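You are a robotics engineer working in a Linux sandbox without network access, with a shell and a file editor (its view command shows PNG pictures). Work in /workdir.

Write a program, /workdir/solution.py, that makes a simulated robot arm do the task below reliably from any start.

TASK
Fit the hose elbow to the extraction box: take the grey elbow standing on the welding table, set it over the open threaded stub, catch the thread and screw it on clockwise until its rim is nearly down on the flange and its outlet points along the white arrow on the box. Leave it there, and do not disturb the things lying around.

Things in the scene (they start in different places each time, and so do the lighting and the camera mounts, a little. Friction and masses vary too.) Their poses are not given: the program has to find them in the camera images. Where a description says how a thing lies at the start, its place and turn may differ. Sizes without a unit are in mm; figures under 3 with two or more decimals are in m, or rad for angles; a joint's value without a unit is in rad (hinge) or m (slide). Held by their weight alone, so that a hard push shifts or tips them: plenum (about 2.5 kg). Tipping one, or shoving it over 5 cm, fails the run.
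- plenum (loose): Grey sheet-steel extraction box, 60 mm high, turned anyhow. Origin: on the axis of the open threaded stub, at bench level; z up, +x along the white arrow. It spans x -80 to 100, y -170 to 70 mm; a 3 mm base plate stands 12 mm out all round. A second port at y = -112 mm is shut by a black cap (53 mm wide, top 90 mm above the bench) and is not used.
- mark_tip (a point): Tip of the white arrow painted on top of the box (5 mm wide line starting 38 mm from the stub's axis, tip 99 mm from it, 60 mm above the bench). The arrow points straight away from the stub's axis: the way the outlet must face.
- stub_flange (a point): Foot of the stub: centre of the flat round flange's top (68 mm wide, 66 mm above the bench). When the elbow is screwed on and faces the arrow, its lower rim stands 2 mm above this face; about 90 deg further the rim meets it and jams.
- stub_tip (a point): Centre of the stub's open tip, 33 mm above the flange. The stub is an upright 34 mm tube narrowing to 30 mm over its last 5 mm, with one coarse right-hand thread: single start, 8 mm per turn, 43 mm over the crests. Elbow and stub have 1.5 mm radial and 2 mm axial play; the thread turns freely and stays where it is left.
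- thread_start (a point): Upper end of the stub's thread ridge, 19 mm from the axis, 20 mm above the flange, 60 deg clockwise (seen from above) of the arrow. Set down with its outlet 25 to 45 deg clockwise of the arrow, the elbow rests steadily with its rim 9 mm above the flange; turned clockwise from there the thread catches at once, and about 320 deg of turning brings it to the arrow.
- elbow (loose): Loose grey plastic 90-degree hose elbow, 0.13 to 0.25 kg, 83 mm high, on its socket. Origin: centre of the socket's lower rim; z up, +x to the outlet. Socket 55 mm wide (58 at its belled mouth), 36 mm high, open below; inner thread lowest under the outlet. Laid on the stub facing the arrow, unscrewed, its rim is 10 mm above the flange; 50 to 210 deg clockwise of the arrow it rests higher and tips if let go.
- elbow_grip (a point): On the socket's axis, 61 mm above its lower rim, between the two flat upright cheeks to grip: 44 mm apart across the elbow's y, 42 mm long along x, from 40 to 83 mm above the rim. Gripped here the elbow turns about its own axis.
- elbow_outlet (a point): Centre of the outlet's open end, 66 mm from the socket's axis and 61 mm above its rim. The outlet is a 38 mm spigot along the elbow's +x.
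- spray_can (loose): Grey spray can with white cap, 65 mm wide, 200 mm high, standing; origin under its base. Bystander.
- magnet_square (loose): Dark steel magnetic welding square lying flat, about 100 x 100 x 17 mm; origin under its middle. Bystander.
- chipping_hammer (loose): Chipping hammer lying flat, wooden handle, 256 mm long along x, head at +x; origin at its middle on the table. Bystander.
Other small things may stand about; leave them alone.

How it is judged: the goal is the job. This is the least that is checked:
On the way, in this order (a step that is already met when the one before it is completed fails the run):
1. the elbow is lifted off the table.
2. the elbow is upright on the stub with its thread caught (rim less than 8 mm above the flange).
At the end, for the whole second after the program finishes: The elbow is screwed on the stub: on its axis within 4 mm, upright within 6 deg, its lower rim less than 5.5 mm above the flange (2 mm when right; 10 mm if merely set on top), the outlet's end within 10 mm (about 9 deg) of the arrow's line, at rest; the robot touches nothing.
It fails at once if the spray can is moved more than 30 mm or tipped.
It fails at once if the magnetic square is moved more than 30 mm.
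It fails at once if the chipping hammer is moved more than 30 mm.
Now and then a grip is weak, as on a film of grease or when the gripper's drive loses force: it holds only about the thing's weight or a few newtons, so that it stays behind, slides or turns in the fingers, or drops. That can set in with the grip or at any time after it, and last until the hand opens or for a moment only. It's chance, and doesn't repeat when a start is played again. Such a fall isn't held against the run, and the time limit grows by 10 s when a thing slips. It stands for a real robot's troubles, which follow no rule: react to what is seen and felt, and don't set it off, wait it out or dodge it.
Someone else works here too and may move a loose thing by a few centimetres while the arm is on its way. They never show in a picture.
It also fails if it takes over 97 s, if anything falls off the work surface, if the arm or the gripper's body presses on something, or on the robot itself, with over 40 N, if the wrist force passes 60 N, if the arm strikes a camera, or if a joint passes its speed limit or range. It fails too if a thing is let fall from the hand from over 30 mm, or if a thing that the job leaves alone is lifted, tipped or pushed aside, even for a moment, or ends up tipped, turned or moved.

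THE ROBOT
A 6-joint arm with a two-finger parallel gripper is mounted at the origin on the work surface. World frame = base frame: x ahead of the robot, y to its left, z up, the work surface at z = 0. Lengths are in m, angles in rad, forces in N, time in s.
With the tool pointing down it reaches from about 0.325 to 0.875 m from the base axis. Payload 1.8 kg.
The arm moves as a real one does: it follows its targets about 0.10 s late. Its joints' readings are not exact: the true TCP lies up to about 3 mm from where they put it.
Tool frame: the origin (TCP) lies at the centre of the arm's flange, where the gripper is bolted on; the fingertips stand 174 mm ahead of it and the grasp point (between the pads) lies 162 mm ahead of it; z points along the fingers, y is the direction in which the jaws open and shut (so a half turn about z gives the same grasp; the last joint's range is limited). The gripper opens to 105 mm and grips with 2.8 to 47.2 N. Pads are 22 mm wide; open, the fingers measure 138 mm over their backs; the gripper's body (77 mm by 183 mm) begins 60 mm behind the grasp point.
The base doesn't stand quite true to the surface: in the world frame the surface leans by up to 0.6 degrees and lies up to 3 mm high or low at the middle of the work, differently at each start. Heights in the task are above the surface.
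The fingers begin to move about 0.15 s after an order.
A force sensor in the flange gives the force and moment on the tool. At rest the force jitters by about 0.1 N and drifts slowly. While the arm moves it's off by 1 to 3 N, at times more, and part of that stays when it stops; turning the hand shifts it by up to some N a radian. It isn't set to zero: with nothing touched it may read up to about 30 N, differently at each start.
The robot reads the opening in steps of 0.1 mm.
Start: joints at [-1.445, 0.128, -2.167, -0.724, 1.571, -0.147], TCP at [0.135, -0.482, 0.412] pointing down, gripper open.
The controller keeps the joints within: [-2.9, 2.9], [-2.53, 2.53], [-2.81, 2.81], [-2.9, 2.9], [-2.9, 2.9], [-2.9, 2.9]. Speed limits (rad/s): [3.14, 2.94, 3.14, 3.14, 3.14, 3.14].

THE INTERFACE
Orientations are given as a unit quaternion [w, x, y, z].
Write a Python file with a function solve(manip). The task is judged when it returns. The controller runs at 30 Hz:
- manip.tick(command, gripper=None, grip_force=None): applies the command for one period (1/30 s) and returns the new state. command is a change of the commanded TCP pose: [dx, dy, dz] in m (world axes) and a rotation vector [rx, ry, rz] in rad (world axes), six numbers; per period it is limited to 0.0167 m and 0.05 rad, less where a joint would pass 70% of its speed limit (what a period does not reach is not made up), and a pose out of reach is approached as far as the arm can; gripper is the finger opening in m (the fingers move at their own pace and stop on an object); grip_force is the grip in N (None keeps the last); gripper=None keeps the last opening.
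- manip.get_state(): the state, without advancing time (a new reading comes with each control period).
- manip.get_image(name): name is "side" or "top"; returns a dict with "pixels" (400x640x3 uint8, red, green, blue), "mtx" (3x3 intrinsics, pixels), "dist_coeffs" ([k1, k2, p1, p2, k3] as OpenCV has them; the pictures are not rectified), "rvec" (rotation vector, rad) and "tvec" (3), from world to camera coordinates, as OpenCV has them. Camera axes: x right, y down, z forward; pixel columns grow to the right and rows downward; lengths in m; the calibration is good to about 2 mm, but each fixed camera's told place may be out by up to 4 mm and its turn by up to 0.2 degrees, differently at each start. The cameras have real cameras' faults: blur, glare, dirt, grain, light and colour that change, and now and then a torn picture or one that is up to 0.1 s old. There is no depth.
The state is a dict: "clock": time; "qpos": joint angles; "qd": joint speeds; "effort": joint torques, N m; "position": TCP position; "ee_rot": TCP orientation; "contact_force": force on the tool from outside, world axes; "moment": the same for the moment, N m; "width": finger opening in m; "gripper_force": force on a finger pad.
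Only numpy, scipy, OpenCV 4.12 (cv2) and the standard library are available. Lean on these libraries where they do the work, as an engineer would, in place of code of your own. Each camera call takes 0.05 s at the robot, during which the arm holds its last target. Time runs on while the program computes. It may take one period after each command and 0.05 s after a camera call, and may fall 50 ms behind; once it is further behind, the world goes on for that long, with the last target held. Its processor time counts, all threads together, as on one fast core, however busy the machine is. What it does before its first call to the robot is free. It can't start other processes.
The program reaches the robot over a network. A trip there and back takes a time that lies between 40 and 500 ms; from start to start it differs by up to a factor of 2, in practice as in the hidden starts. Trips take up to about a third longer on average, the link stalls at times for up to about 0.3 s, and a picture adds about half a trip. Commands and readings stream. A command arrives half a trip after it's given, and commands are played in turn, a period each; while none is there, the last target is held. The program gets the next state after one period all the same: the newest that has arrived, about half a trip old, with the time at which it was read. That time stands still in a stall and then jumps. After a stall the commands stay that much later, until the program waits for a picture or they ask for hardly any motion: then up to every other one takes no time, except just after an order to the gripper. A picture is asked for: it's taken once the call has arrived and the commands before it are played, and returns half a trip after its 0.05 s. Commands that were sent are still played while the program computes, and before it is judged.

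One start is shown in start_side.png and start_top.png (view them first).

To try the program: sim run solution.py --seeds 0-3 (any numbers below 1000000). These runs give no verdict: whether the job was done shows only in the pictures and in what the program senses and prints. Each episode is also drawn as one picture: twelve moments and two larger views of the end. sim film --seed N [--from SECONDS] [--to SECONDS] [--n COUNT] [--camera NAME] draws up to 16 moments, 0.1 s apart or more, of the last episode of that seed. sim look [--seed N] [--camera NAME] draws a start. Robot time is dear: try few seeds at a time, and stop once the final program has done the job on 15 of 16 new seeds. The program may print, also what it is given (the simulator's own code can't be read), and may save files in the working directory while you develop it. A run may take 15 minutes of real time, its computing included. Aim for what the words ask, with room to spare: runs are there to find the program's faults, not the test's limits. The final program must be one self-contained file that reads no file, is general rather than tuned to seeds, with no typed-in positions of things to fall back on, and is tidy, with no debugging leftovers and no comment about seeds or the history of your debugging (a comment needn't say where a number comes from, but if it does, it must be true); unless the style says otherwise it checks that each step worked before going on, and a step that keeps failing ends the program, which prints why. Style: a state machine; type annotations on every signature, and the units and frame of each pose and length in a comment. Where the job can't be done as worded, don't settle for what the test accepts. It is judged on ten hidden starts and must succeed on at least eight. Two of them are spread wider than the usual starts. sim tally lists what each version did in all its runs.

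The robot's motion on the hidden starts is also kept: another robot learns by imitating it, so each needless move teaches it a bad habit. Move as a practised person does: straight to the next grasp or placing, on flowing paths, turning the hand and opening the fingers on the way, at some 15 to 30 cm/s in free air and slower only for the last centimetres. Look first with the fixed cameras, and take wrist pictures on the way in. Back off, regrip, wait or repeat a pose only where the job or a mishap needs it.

View /workdir/start_side.png

View /workdir/start_top.png

```bash
cd /workdir; ls -la; sim --help; sim run --help; sim look --help; sim film --help; nproc; python3 -V; python3 -c "import cv2, scipy, numpy; print(cv2.__version__, scipy.__version__, numpy.__version__)"
```

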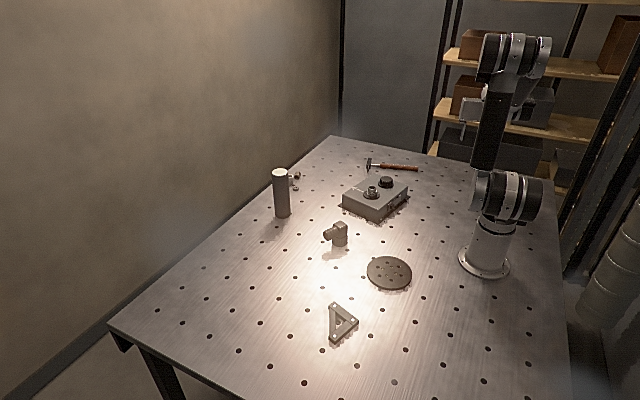

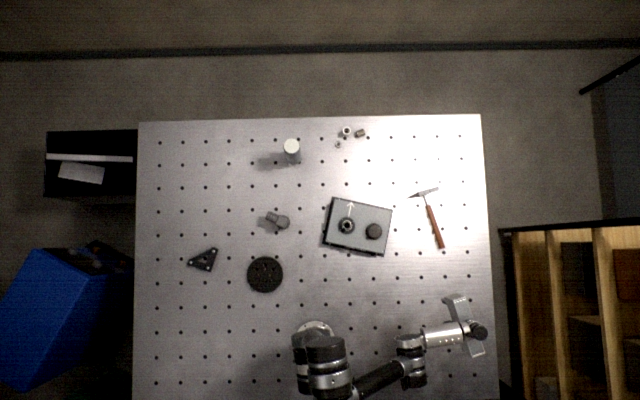

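```text
total 752
drwxr-xr-x  3 agent agent   4096 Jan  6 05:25 .
drwxr-xr-x 23 root  root    4096 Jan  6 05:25 ..
drwxr-xr-x  2 agent agent   4096 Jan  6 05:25 pics
-rw-r--r--  1 agent agent 392602 Jan  1  1970 start_side.png
-rw-r--r--  1 agent agent 361217 Jan  1  1970 start_top.png
usage: sim [-h] {run,look,film,tally} ...

positional arguments:
  {run,look,film,tally}

options:
  -h, --help            show this help message and exit
usage: sim run [-h] [--seeds SEEDS] [--film] program

positional arguments:
  program

options:
  -h, --help     show this help message and exit
  --seeds SEEDS
  --film
usage: sim look [-h] [--seed SEED] [--camera CAMERA]

options:
  -h, --help       show this help message and exit
  --seed SEED
  --camera CAMERA
usage: sim film [-h] [--seed SEED] [--from START] [--to STOP] [--n N]
                [--camera CAMERA]

options:
  -h, --help       show this help message and exit
  --seed SEED
  --from START
  --to STOP
  --n N
  --camera CAMERA
4
Python 3.13.15
4.12.0 1.16.1 2.3.5
```

```bash
cd /workdir; ls pics; mkdir -p data; cat > probe.py <<'E'
import numpy as np, pickle, time, os
def solve(manip):
    out={}
    s=manip.get_state(); print(s)
    ims=[]
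    for k in range(3):
        for n in ("top","side"):
            im=manip.get_image(n); ims.append((n,im)); print(n,manip.get_state()["clock"])
    for n,im in ims[:2]: print(n,{k:v for k,v in im.items() if k!="pixels"})
    i=len([f for f in os.listdir("data") if f.startswith("p")])
    pickle.dump(dict(ims=ims,s=s),open(f"data/p{i}_{os.getpid()}.pkl","wb"))
E
time sim run probe.py --seeds 0-1; ls data pics; sim look --seed 2; sim tally
```

```text
seed 0: ran (3.35 s)
  peaks (forces smoothed over 0.04 s; joint_speed as a share of its limit): {'wrist_N': 0.01, 'joint_speed': 0.0}
  printed:
    {'clock': 0.0, 'qpos': array([-1.44469978,  0.12880184, -2.16789519, -0.72374161,  1.57080191,
           -0.14670315]), 'qd': array([ 0.00132073, -0.00077979, -0.00290446, -0.00079784, -0.00235124,
           -0.00030567]), 'effort': array([-3.73783803e-02, -2.53960321e+01,  1.27499860e+01, -3.29207268e+00,
           -3.87195242e-03,  1.73174365e-03]), 'position': array([ 0.13470035, -0.48130857,  0.41158357]), 'ee_rot': array([-7.73134211e-04,  7.96689140e-01, -6.04388326e-01, -7.53453163e-04]), 'contact_force': array([  6.5281581 ,  12.48395516, -20.90659487]), 'moment': array([ 0.42317264, -0.02233632,  0.11934437]), 'gripper_force': 0.0, 'width': 0.105376}
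    top 0.2417
    side 0.5833
    top 0.925
    side 1.2917
    top 1.625
    side 1.95
    top {'mtx': array([[390.11,   0.  , 318.37],
           [  0.  , 389.63, 201.48],
           [  0.  ,   0.  ,   1.  ]]), 'dist_coeffs': array([-5.351e-02,  6.217e-02,  3.000e-05,  8.800e-04, -2.040e-02]), 'rvec': array([ 2.14847792, -2.16181511,  0.13008588]), 'tvec': array([-0.0235064 ,  0.59423416,  1.54909503])}
    side {'mtx': array([[359.5       ,   0.        , 327.53888889],
           [  0.        , 359.11111111, 200.        ],
           [  0.        ,   0.        ,   1.        ]]), 'dist_coeffs': array([-5.457e-02,  6.415e-02,  2.800e-04, -1.000e-05, -2.073e-02]), 'rvec': array([ 0.57118691, -2.53255884,  1.38948651]), 'tvec': array([0.52171494, 0.22487684, 1.23463754])}
seed 1: ran (3.5 s)
  peaks (forces smoothed over 0.04 s; joint_speed as a share of its limit): {'wrist_N': 0.01, 'joint_speed': 0.0}
  printed:
    {'clock': 0.0, 'qpos': array([-1.44470474,  0.1288077 , -2.16789411, -0.7237431 ,  1.57079781,
           -0.14669928]), 'qd': array([-0.00050072,  0.00051385, -0.00177109, -0.00064379,  0.00281095,
            0.00249821]), 'effort': array([ 1.43164857e-01, -1.67312964e+01,  1.92546770e+01, -3.28722867e+00,
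            8.72848708e-03,  4.22865010e-03]), 'position': array([ 0.13469793, -0.48131038,  0.41158146]), 'ee_rot': array([-7.72869739e-04,  7.96686469e-01, -6.04391844e-01, -7.56069698e-04]), 'contact_force': array([  1.84161681, -11.94635432,  -5.39226332]), 'moment': array([ 0.03306209, -0.00703635,  0.03468163]), 'gripper_force': 0.0, 'width': 0.105376}
    top 0.2417
    side 0.6333
    top 0.9917
    side 1.35
    top 1.7167
    side 2.1
    top {'mtx': array([[390.11,   0.  , 318.37],
           [  0.  , 389.63, 201.48],
           [  0.  ,   0.  ,   1.  ]]), 'dist_coeffs': array([-5.351e-02,  6.217e-02,  3.000e-05,  8.800e-04, -2.040e-02]), 'rvec': array([ 2.13539569, -2.17913805,  0.13146276]), 'tvec': array([-1.34666445e-03,  5.92453345e-01,  1.57152121e+00])}
    side {'mtx': array([[359.5       ,   0.        , 327.53888889],
           [  0.        , 359.11111111, 200.        ],
           [  0.        ,   0.        ,   1.        ]]), 'dist_coeffs': array([-5.457e-02,  6.415e-02,  2.800e-04, -1.000e-05, -2.073e-02]), 'rvec': array([ 0.5220477 , -2.54033708,  1.37685094]), 'tvec': array([0.53323423, 0.19970262, 1.25740065])}
2 run
data:
p0_883.pkl
p1_884.pkl

pics:
picture: /workdir/pics/look_1.png
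version 1, probe.py: 2 runs, on seeds 0-1; peak wrist force 0 N, highest fall 0 mm, largest shift of a thing to be left alone 0 mm
The program as it stands hasn't run.

real	0m5.855s
user	0m0.022s
sys	0m0.004s
```

```bash
cd /workdir; cat > probe.py <<'E'
import numpy as np, pickle, time, os
def solve(manip):
    s=manip.get_state()
    ims=[]
    for k in range(2):
        for n in ("top","side"):
            im=manip.get_image(n); ims.append((n,im))
    i=len([f for f in os.listdir("data") if f.startswith("p")])
    pickle.dump(dict(ims=ims,s=s),open(f"data/p{i}_{os.getpid()}.pkl","wb"))
E
for s in 2 3 4 5 6 7 8 9 10 11; do sim run probe.py --seeds $s | head -1; done; ls data
cat > mont.py <<'E'
import pickle,glob,cv2,numpy as np
fs=sorted(glob.glob('data/p*.pkl'),key=lambda f:int(f.split('/p')[1].split('_')[0]))
for cam,k in (('top',0),('side',1)):
    T=[]
    for f in fs:
        im=pickle.load(open(f,'rb'))['ims'][k][1]
        p=im['pixels'][:,:,::-1]
        p=p[90:390,120:520] if cam=='top' else p[100:400,150:550]
        T.append(cv2.resize(p,None,fx=1.25,fy=1.25,interpolation=cv2.INTER_CUBIC))
        R=cv2.Rodrigues(im['rvec'])[0]; print(cam,-R.T@im['tvec'])
    cv2.imwrite(f'm_{cam}.png',np.vstack([np.hstack(T[i:i+4]) for i in range(0,12,4)]))
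E
python3 mont.py
```

View /workdir/m_top.png

View /workdir/m_side.png

```text
seed 2: ran (3.16 s)
seed 3: ran (2.98 s)
seed 4: ran (3.18 s)
seed 5: ran (3.46 s)
seed 6: ran (3.44 s)
seed 7: ran (2.57 s)
seed 8: ran (3.27 s)
seed 9: ran (3.47 s)
seed 10: ran (3.33 s)
seed 11: ran (3.14 s)
p0_883.pkl
p10_3618.pkl
p11_3879.pkl
p1_884.pkl
p2_1627.pkl
p3_1838.pkl
p4_2100.pkl
p5_2361.pkl
p6_2673.pkl
p7_2884.pkl
p8_3146.pkl
p9_3407.pkl
top [ 0.39690209 -0.03299616  1.61082034]
top [ 0.3951062  -0.01331827  1.63229758]
top [ 0.38839219 -0.00763483  1.63306757]
top [ 0.38831597 -0.01792595  1.63104728]
top [ 0.39185698 -0.02413695  1.63923998]
top [ 0.39080596 -0.01565357  1.62140449]
top [ 0.43013606 -0.03104014  1.62665275]
top [ 0.37132771 -0.0356922   1.61466424]
top [ 0.41820553 -0.00278974  1.62534598]
top [ 0.40064412 -0.00953297  1.63502524]
top [ 0.42837038 -0.02831139  1.64327339]
top [ 0.38223566 -0.01628591  1.63712371]
side [0.09464364 1.05720595 0.84878977]
side [0.10109722 1.0769192  0.85749675]
side [0.08818647 1.07305427 0.88173888]
side [0.06577404 1.08143961 0.83553152]
side [0.11485613 1.05153307 0.87256507]
side [0.07829563 1.06592274 0.86711219]
side [0.10157159 1.05910945 0.85944378]
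side [0.07250501 1.04952948 0.86697092]
side [0.11270748 1.06540298 0.87773182]
side [0.11378202 1.08088279 0.8618741 ]
side [0.11772933 1.07569411 0.88655756]
side [0.09713276 1.06289424 0.87231011]
```

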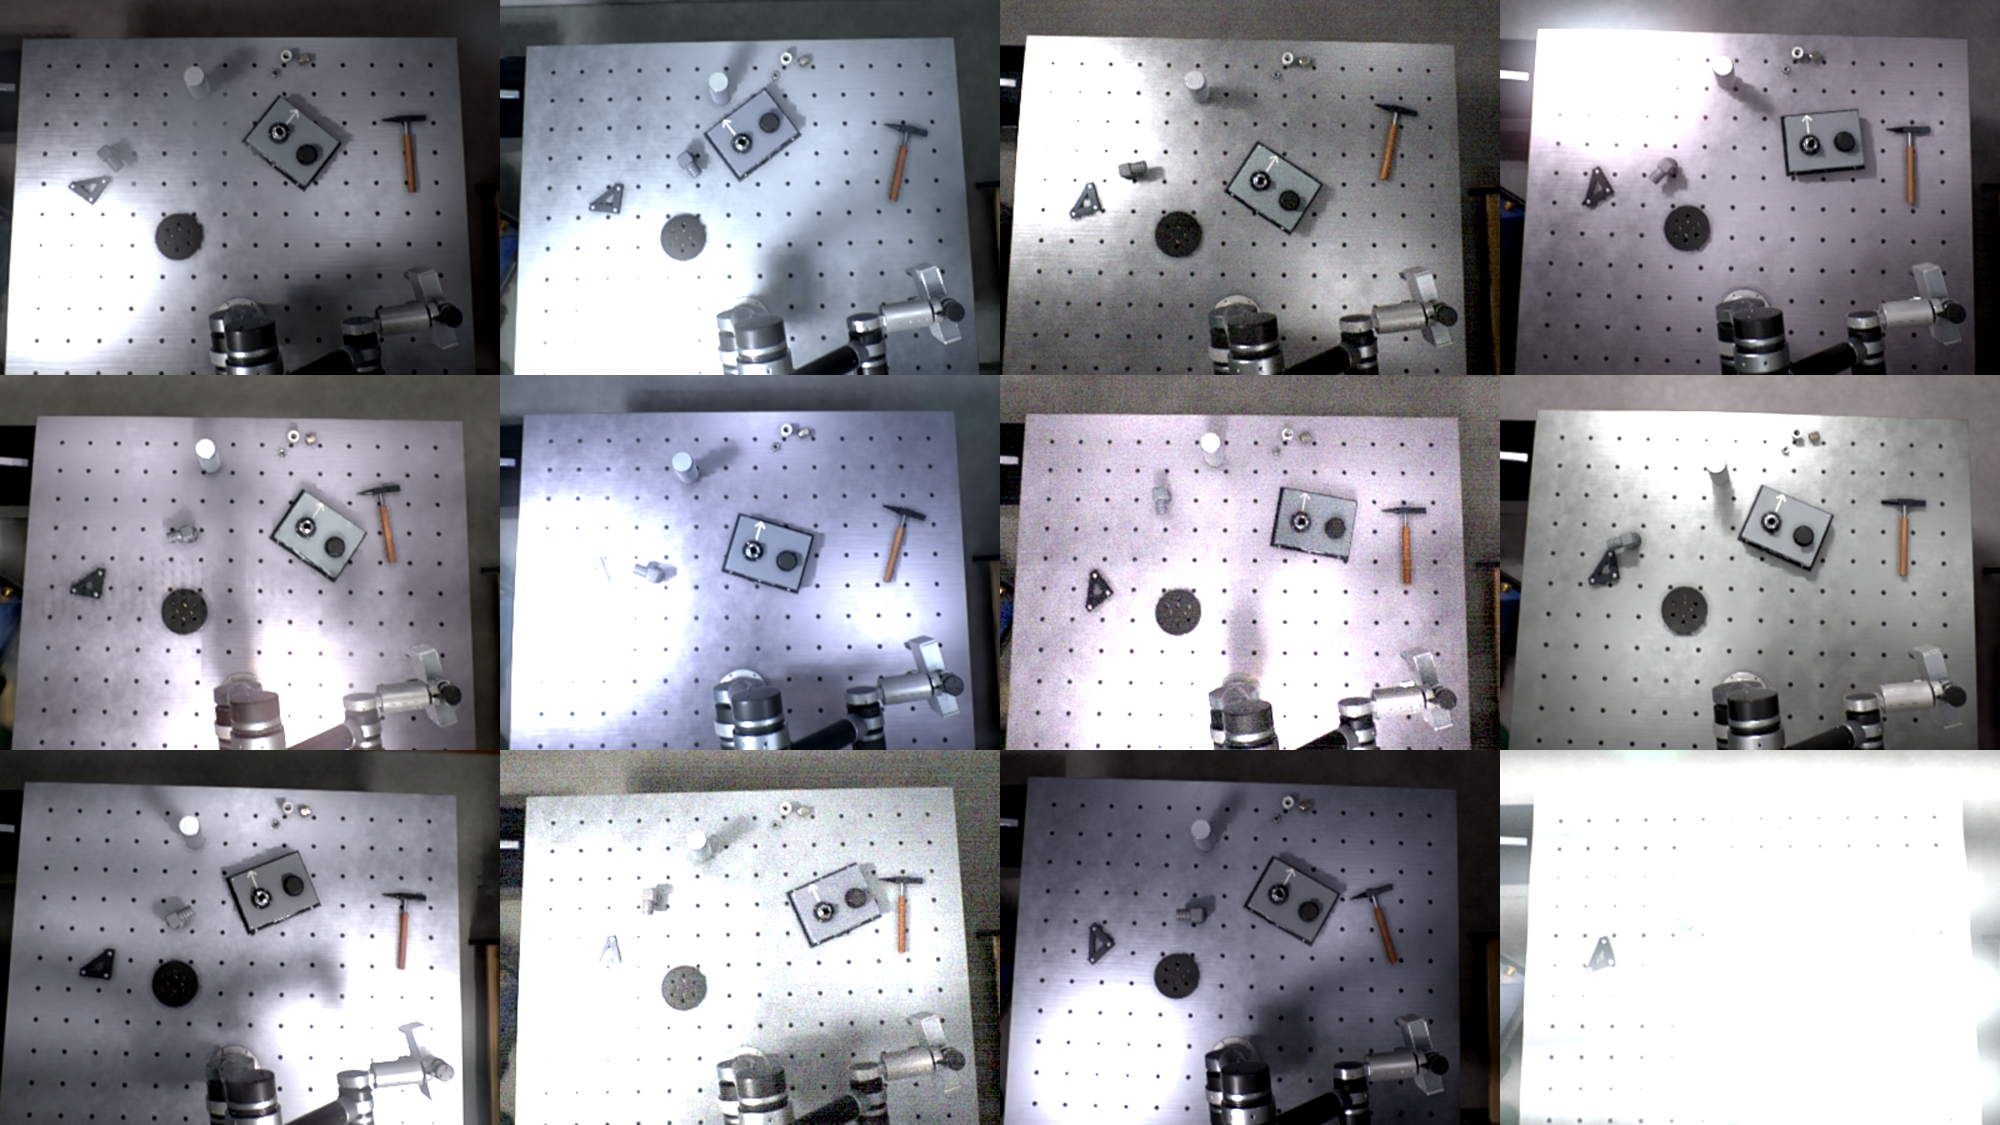

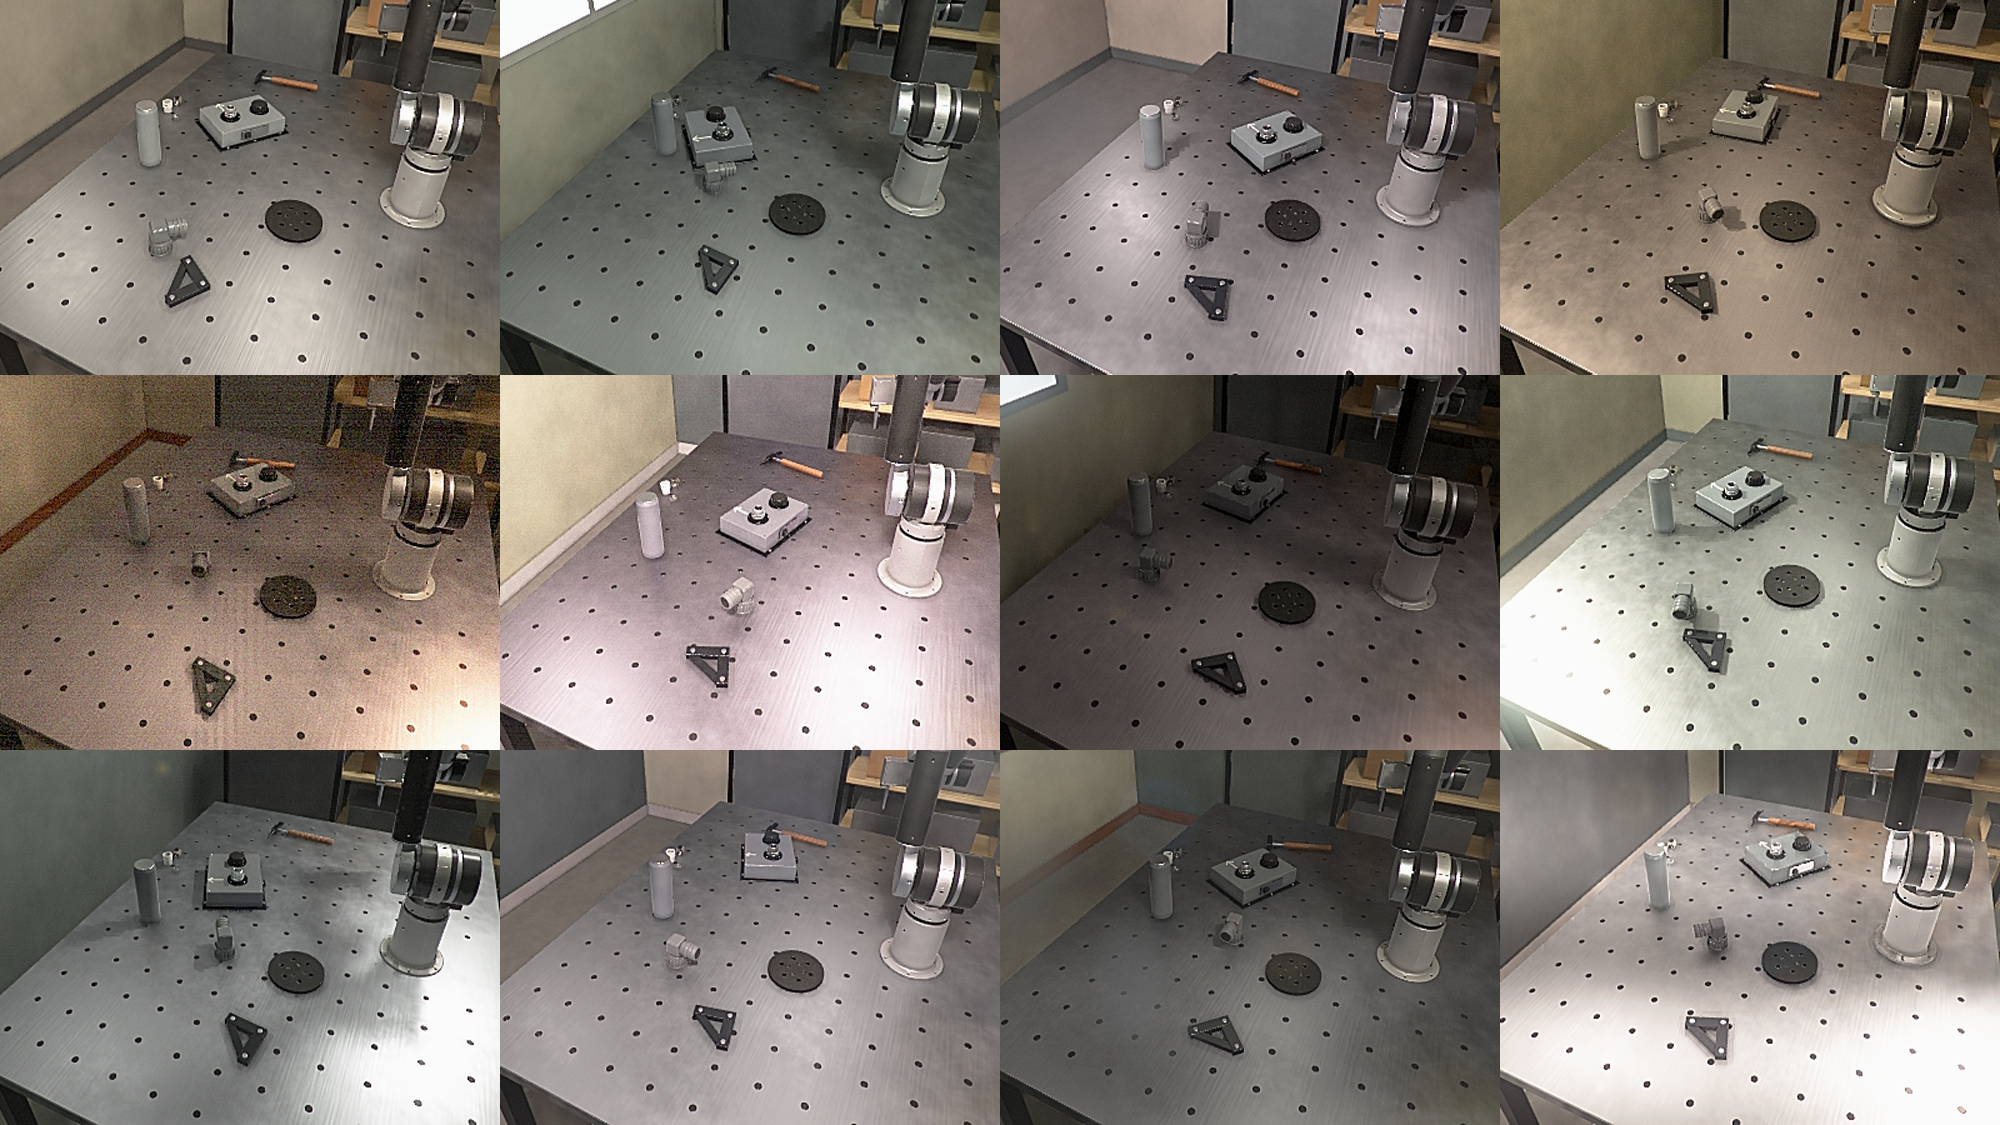

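```bash
cd /workdir; cat > common.py <<'E'
import pickle,glob,cv2,numpy as np
def files(): return sorted(glob.glob('data/p*.pkl'),key=lambda f:int(f.split('/p')[1].split('_')[0]))
def load(i): return pickle.load(open(files()[i],'rb'))
E
python3 - <<'E'
from common import *
d=load(11)
cv2.imwrite('a.png',np.vstack([np.hstack([d['ims'][k][1]['pixels'][:,:,::-1] for k in ks]) for ks in((0,1),(2,3))]))
T=[]
for i,(ex,ey),(bx,by),(tx,ty),(ux,uy) in [(0,(283,288),(344,197),(212,215),(353,203)),(5,(340,278),(362,215),(240,246),(335,232)),(7,(297,281),(342,197),(218,224),(348,212)),(8,(329,252),(338,203),(262,222),(337,203))]:
    d=load(i); s=d['ims'][1][1]['pixels'][:,:,::-1]; t=d['ims'][0][1]['pixels'][:,:,::-1]
    c=lambda p,x,y,r:cv2.resize(p[y-r:y+r,x-r:x+r],(450,450),interpolation=cv2.INTER_CUBIC)
    T.append(np.hstack([c(s,ex,ey,25),c(s,bx,by,45),c(t,tx,ty,25),c(t,ux,uy,45)]))
cv2.imwrite('b.png',np.vstack(T))
E
```

View /workdir/a.png

View /workdir/b.png

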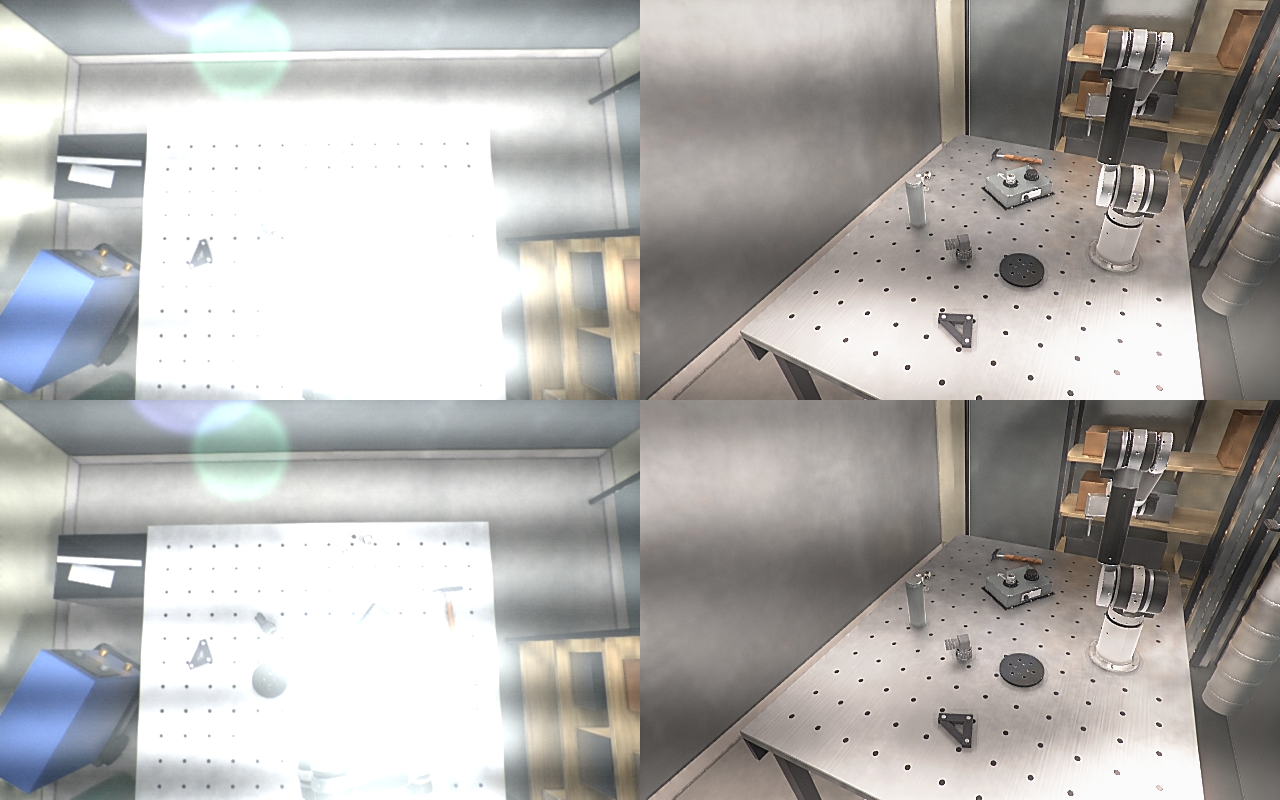

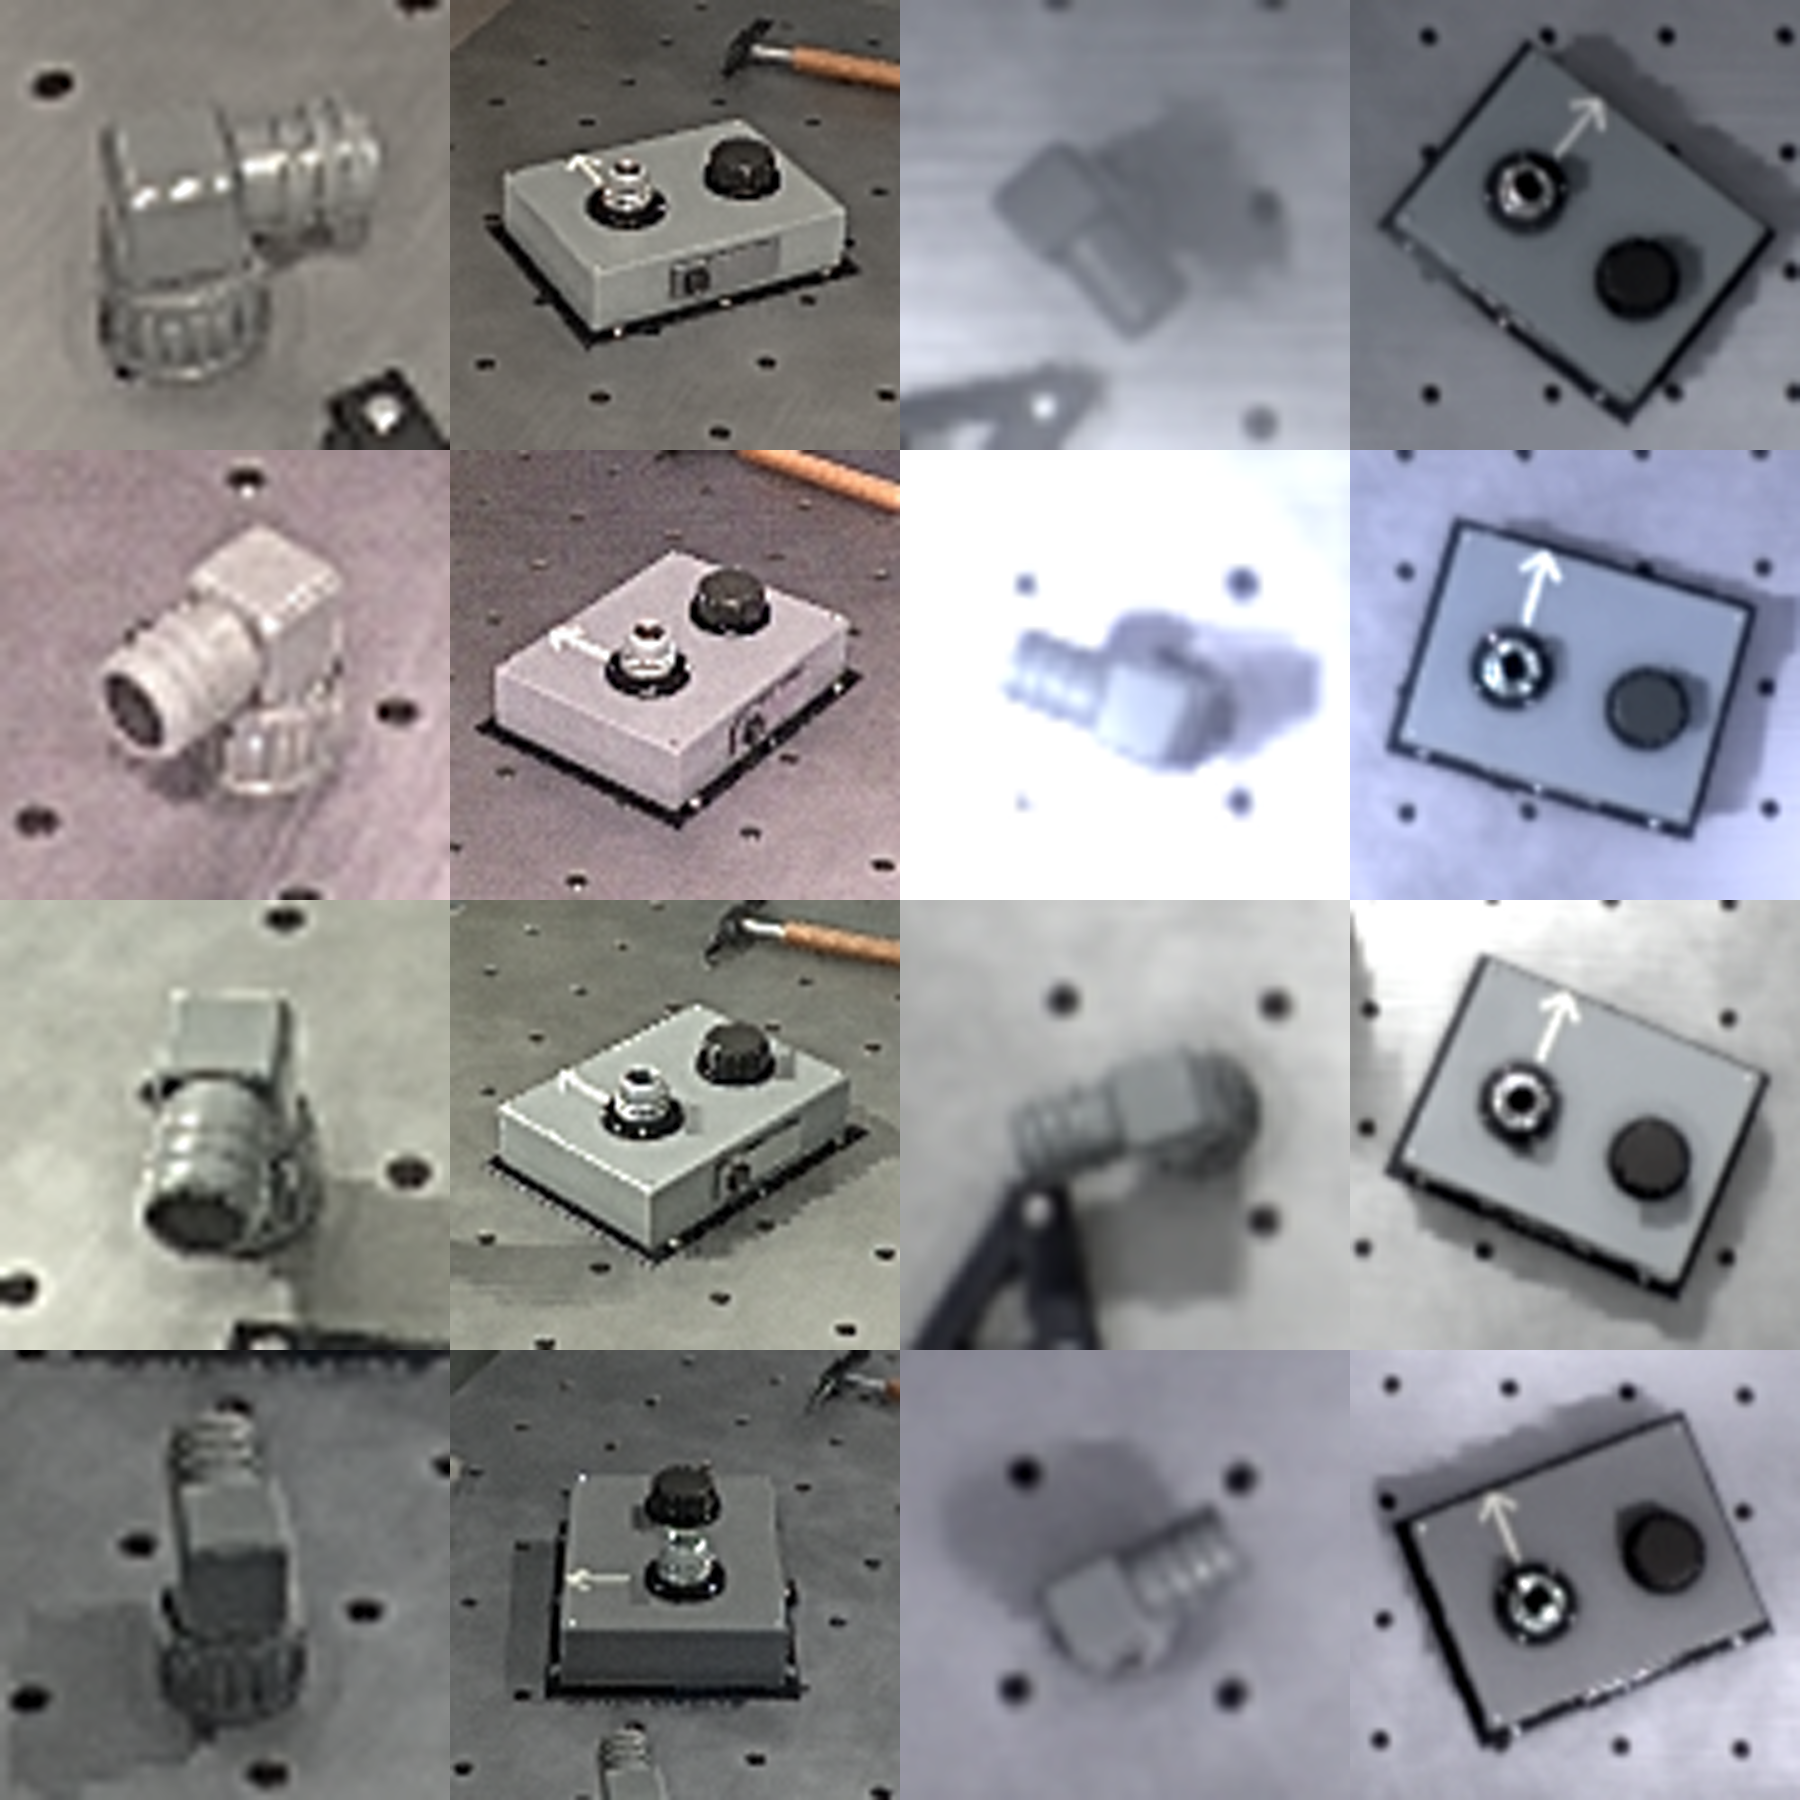

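```bash
cd /workdir; cat > holes.py <<'E'
from common import *
from scipy.spatial import cKDTree
np.set_printoptions(precision=2,suppress=True,linewidth=160)
def holes(im):
    g=cv2.cvtColor(im['pixels'],cv2.COLOR_RGB2GRAY).astype(np.float32)
    g=np.log(g+10)
    r=cv2.GaussianBlur(g,(0,0),3.0)-cv2.GaussianBlur(g,(0,0),1.3)
    m=(r==cv2.dilate(r,np.ones((7,7))))&(r>0.04); m[:2]=m[-2:]=0; m[:,:2]=m[:,-2:]=0
    v,u=np.nonzero(m)
    du=(r[v,u+1]-r[v,u-1])/(2*(2*r[v,u]-r[v,u+1]-r[v,u-1])); dv=(r[v+1,u]-r[v-1,u])/(2*(2*r[v,u]-r[v+1,u]-r[v-1,u]))
    px=np.c_[u+du,v+dv]
    n=cv2.undistortPoints(px[:,None],im['mtx'],im['dist_coeffs'])[:,0]
    R=cv2.Rodrigues(im['rvec'])[0]; C=-R.T@im['tvec']; d=np.c_[n,np.ones(len(n))]@R
    P=C+d*(-C[2]/d[:,2:]); ok=(P[:,0]>0.1)&(P[:,0]<0.85)&(abs(P[:,1])<0.65)
    return px[ok],P[ok,:2]
for i in range(12):
    d=load(i)
    for k in (0,1):
        im=d['ims'][k][1]; px,P=holes(im)
        ps=np.arange(0.07,0.13,0.0002)
        sc=[abs(np.exp(2j*np.pi*P/p).mean(0)).sum() for p in ps]
        ph=np.angle(np.exp(2j*np.pi*P/0.1).mean(0))/2/np.pi*0.1
        G=np.round((P-ph)/0.1)*0.1+ph; ok=np.linalg.norm(G-P,axis=1)<0.012
        for it in range(3):
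            _,rv,tv=cv2.solvePnP(np.c_[G,np.zeros(len(G))][ok],px[ok],im['mtx'],im['dist_coeffs'],im['rvec'].copy(),im['tvec'].copy(),True)
            e=np.linalg.norm(cv2.projectPoints(np.c_[G,np.zeros(len(G))],rv,tv,im['mtx'],im['dist_coeffs'])[0][:,0]-px,axis=1); ok=e<[1.5,.8,.6][it]
        R0=cv2.Rodrigues(im['rvec'])[0];R1=cv2.Rodrigues(rv)[0]
        Rw=R0.T@R1; c=np.array([.5,0,0]); tw=R0.T@(R1@c+tv.ravel()-im['tvec'])-c
        print(i,d['ims'][k][0],len(P),ok.sum(),'pitch %.4f'%ps[np.argmax(sc)],'phase',ph*1e3%100,'rms %.2f'%np.sqrt((e[ok]**2).mean()),'rot',np.degrees(cv2.Rodrigues(Rw)[0].ravel()),'pos',(tw+[ph[0]%.1,ph[1]%.1,0])*1e3)
E
python3 holes.py
```

```text
0 top 154 73 pitch 0.1004 phase [52.1  51.76] rms 0.09 rot [ 0.43  0.01 -0.12] pos [53.56 51.91  3.81]
0 side 168 81 pitch 0.0986 phase [45.59 55.77] rms 0.23 rot [ 0.5   0.27 -0.06] pos [48.53 49.09 -3.3 ]
1 top 165 89 pitch 0.0996 phase [46.5  59.25] rms 0.12 rot [0.19 0.58 0.03] pos [46.72 58.57 -0.82]
1 side 155 78 pitch 0.0996 phase [47.25 52.02] rms 0.20 rot [ 0.01  0.62 -0.05] pos [50.   48.66 -3.03]
2 top 165 79 pitch 0.1002 phase [55.55 50.74] rms 0.15 rot [ 0.43 -0.2   0.01] pos [55.99 50.61  1.79]
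2 side 154 65 pitch 0.0988 phase [53.16 59.4 ] rms 0.21 rot [ 0.58 -0.29  0.13] pos [57.39 54.03 -3.01]
3 top 159 73 pitch 0.0996 phase [52.26 48.99] rms 0.11 rot [ 0.02 -0.53 -0.  ] pos [50.34 46.86 -1.15]
3 side 164 76 pitch 0.0992 phase [48.92 54.41] rms 0.24 rot [ 0.04 -0.58 -0.05] pos [49.05 49.67 -0.83]
4 top 164 89 pitch 0.1004 phase [46.25 49.27] rms 0.10 rot [-0.14  0.42 -0.21] pos [46.86 49.34  1.41]
4 side 273 74 pitch 0.0996 phase [45.02 52.02] rms 0.26 rot [0.09 0.43 0.13] pos [52.21 49.67 -3.35]
5 top 139 83 pitch 0.0994 phase [48.6 51.5] rms 0.11 rot [ 0.52  0.02 -0.18] pos [49.34 50.77 -1.63]
5 side 146 67 pitch 0.0988 phase [51.23 52.85] rms 0.22 rot [0.71 0.04 0.04] pos [51.26 49.91 -2.98]
6 top 173 88 pitch 0.1006 phase [48.12 48.5 ] rms 0.12 rot [-0.06  0.42  0.14] pos [48.66 47.09  4.26]
6 side 159 75 pitch 0.1002 phase [52.23 48.6 ] rms 0.19 rot [ 0.09  0.35 -0.08] pos [50.67 51.46  4.36]
7 top 157 82 pitch 0.0998 phase [49.52 50.66] rms 0.10 rot [ 0.41 -0.33  0.11] pos [49.21 48.17  0.77]
7 side 171 72 pitch 0.0994 phase [51.97 50.28] rms 0.21 rot [ 0.51 -0.24  0.14] pos [51.63 51.62  0.98]
8 top 156 77 pitch 0.0998 phase [50.46 49.4 ] rms 0.09 rot [-0.02  0.18 -0.11] pos [50.41 49.12  1.1 ]
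8 side 170 82 pitch 0.1000 phase [47.31 44.71] rms 0.20 rot [-0.05  0.35  0.02] pos [48.5  46.37  0.72]
9 top 145 71 pitch 0.1000 phase [54.14 50.53] rms 0.15 rot [-0.16  0.44 -0.11] pos [55.42 51.57  0.64]
9 side 159 81 pitch 0.0988 phase [47.47 63.94] rms 0.18 rot [0.05 0.52 0.22] pos [53.08 54.05 -8.54]
10 top 162 86 pitch 0.1002 phase [49.81 52.85] rms 0.09 rot [ 0.36  0.44 -0.18] pos [50.22 50.38  1.57]
10 side 160 76 pitch 0.0990 phase [46.59 58.22] rms 0.20 rot [0.49 0.55 0.03] pos [49.42 54.59 -1.69]
11 top 37 33 pitch 0.1000 phase [42.73 50.17] rms 0.13 rot [-0.22 -0.05  0.11] pos [44.36 49.26 -1.96]
11 side 151 75 pitch 0.0998 phase [51.48 54.78] rms 0.13 rot [-0.11 -0.15  0.12] pos [54.38 49.64 -3.47]
```

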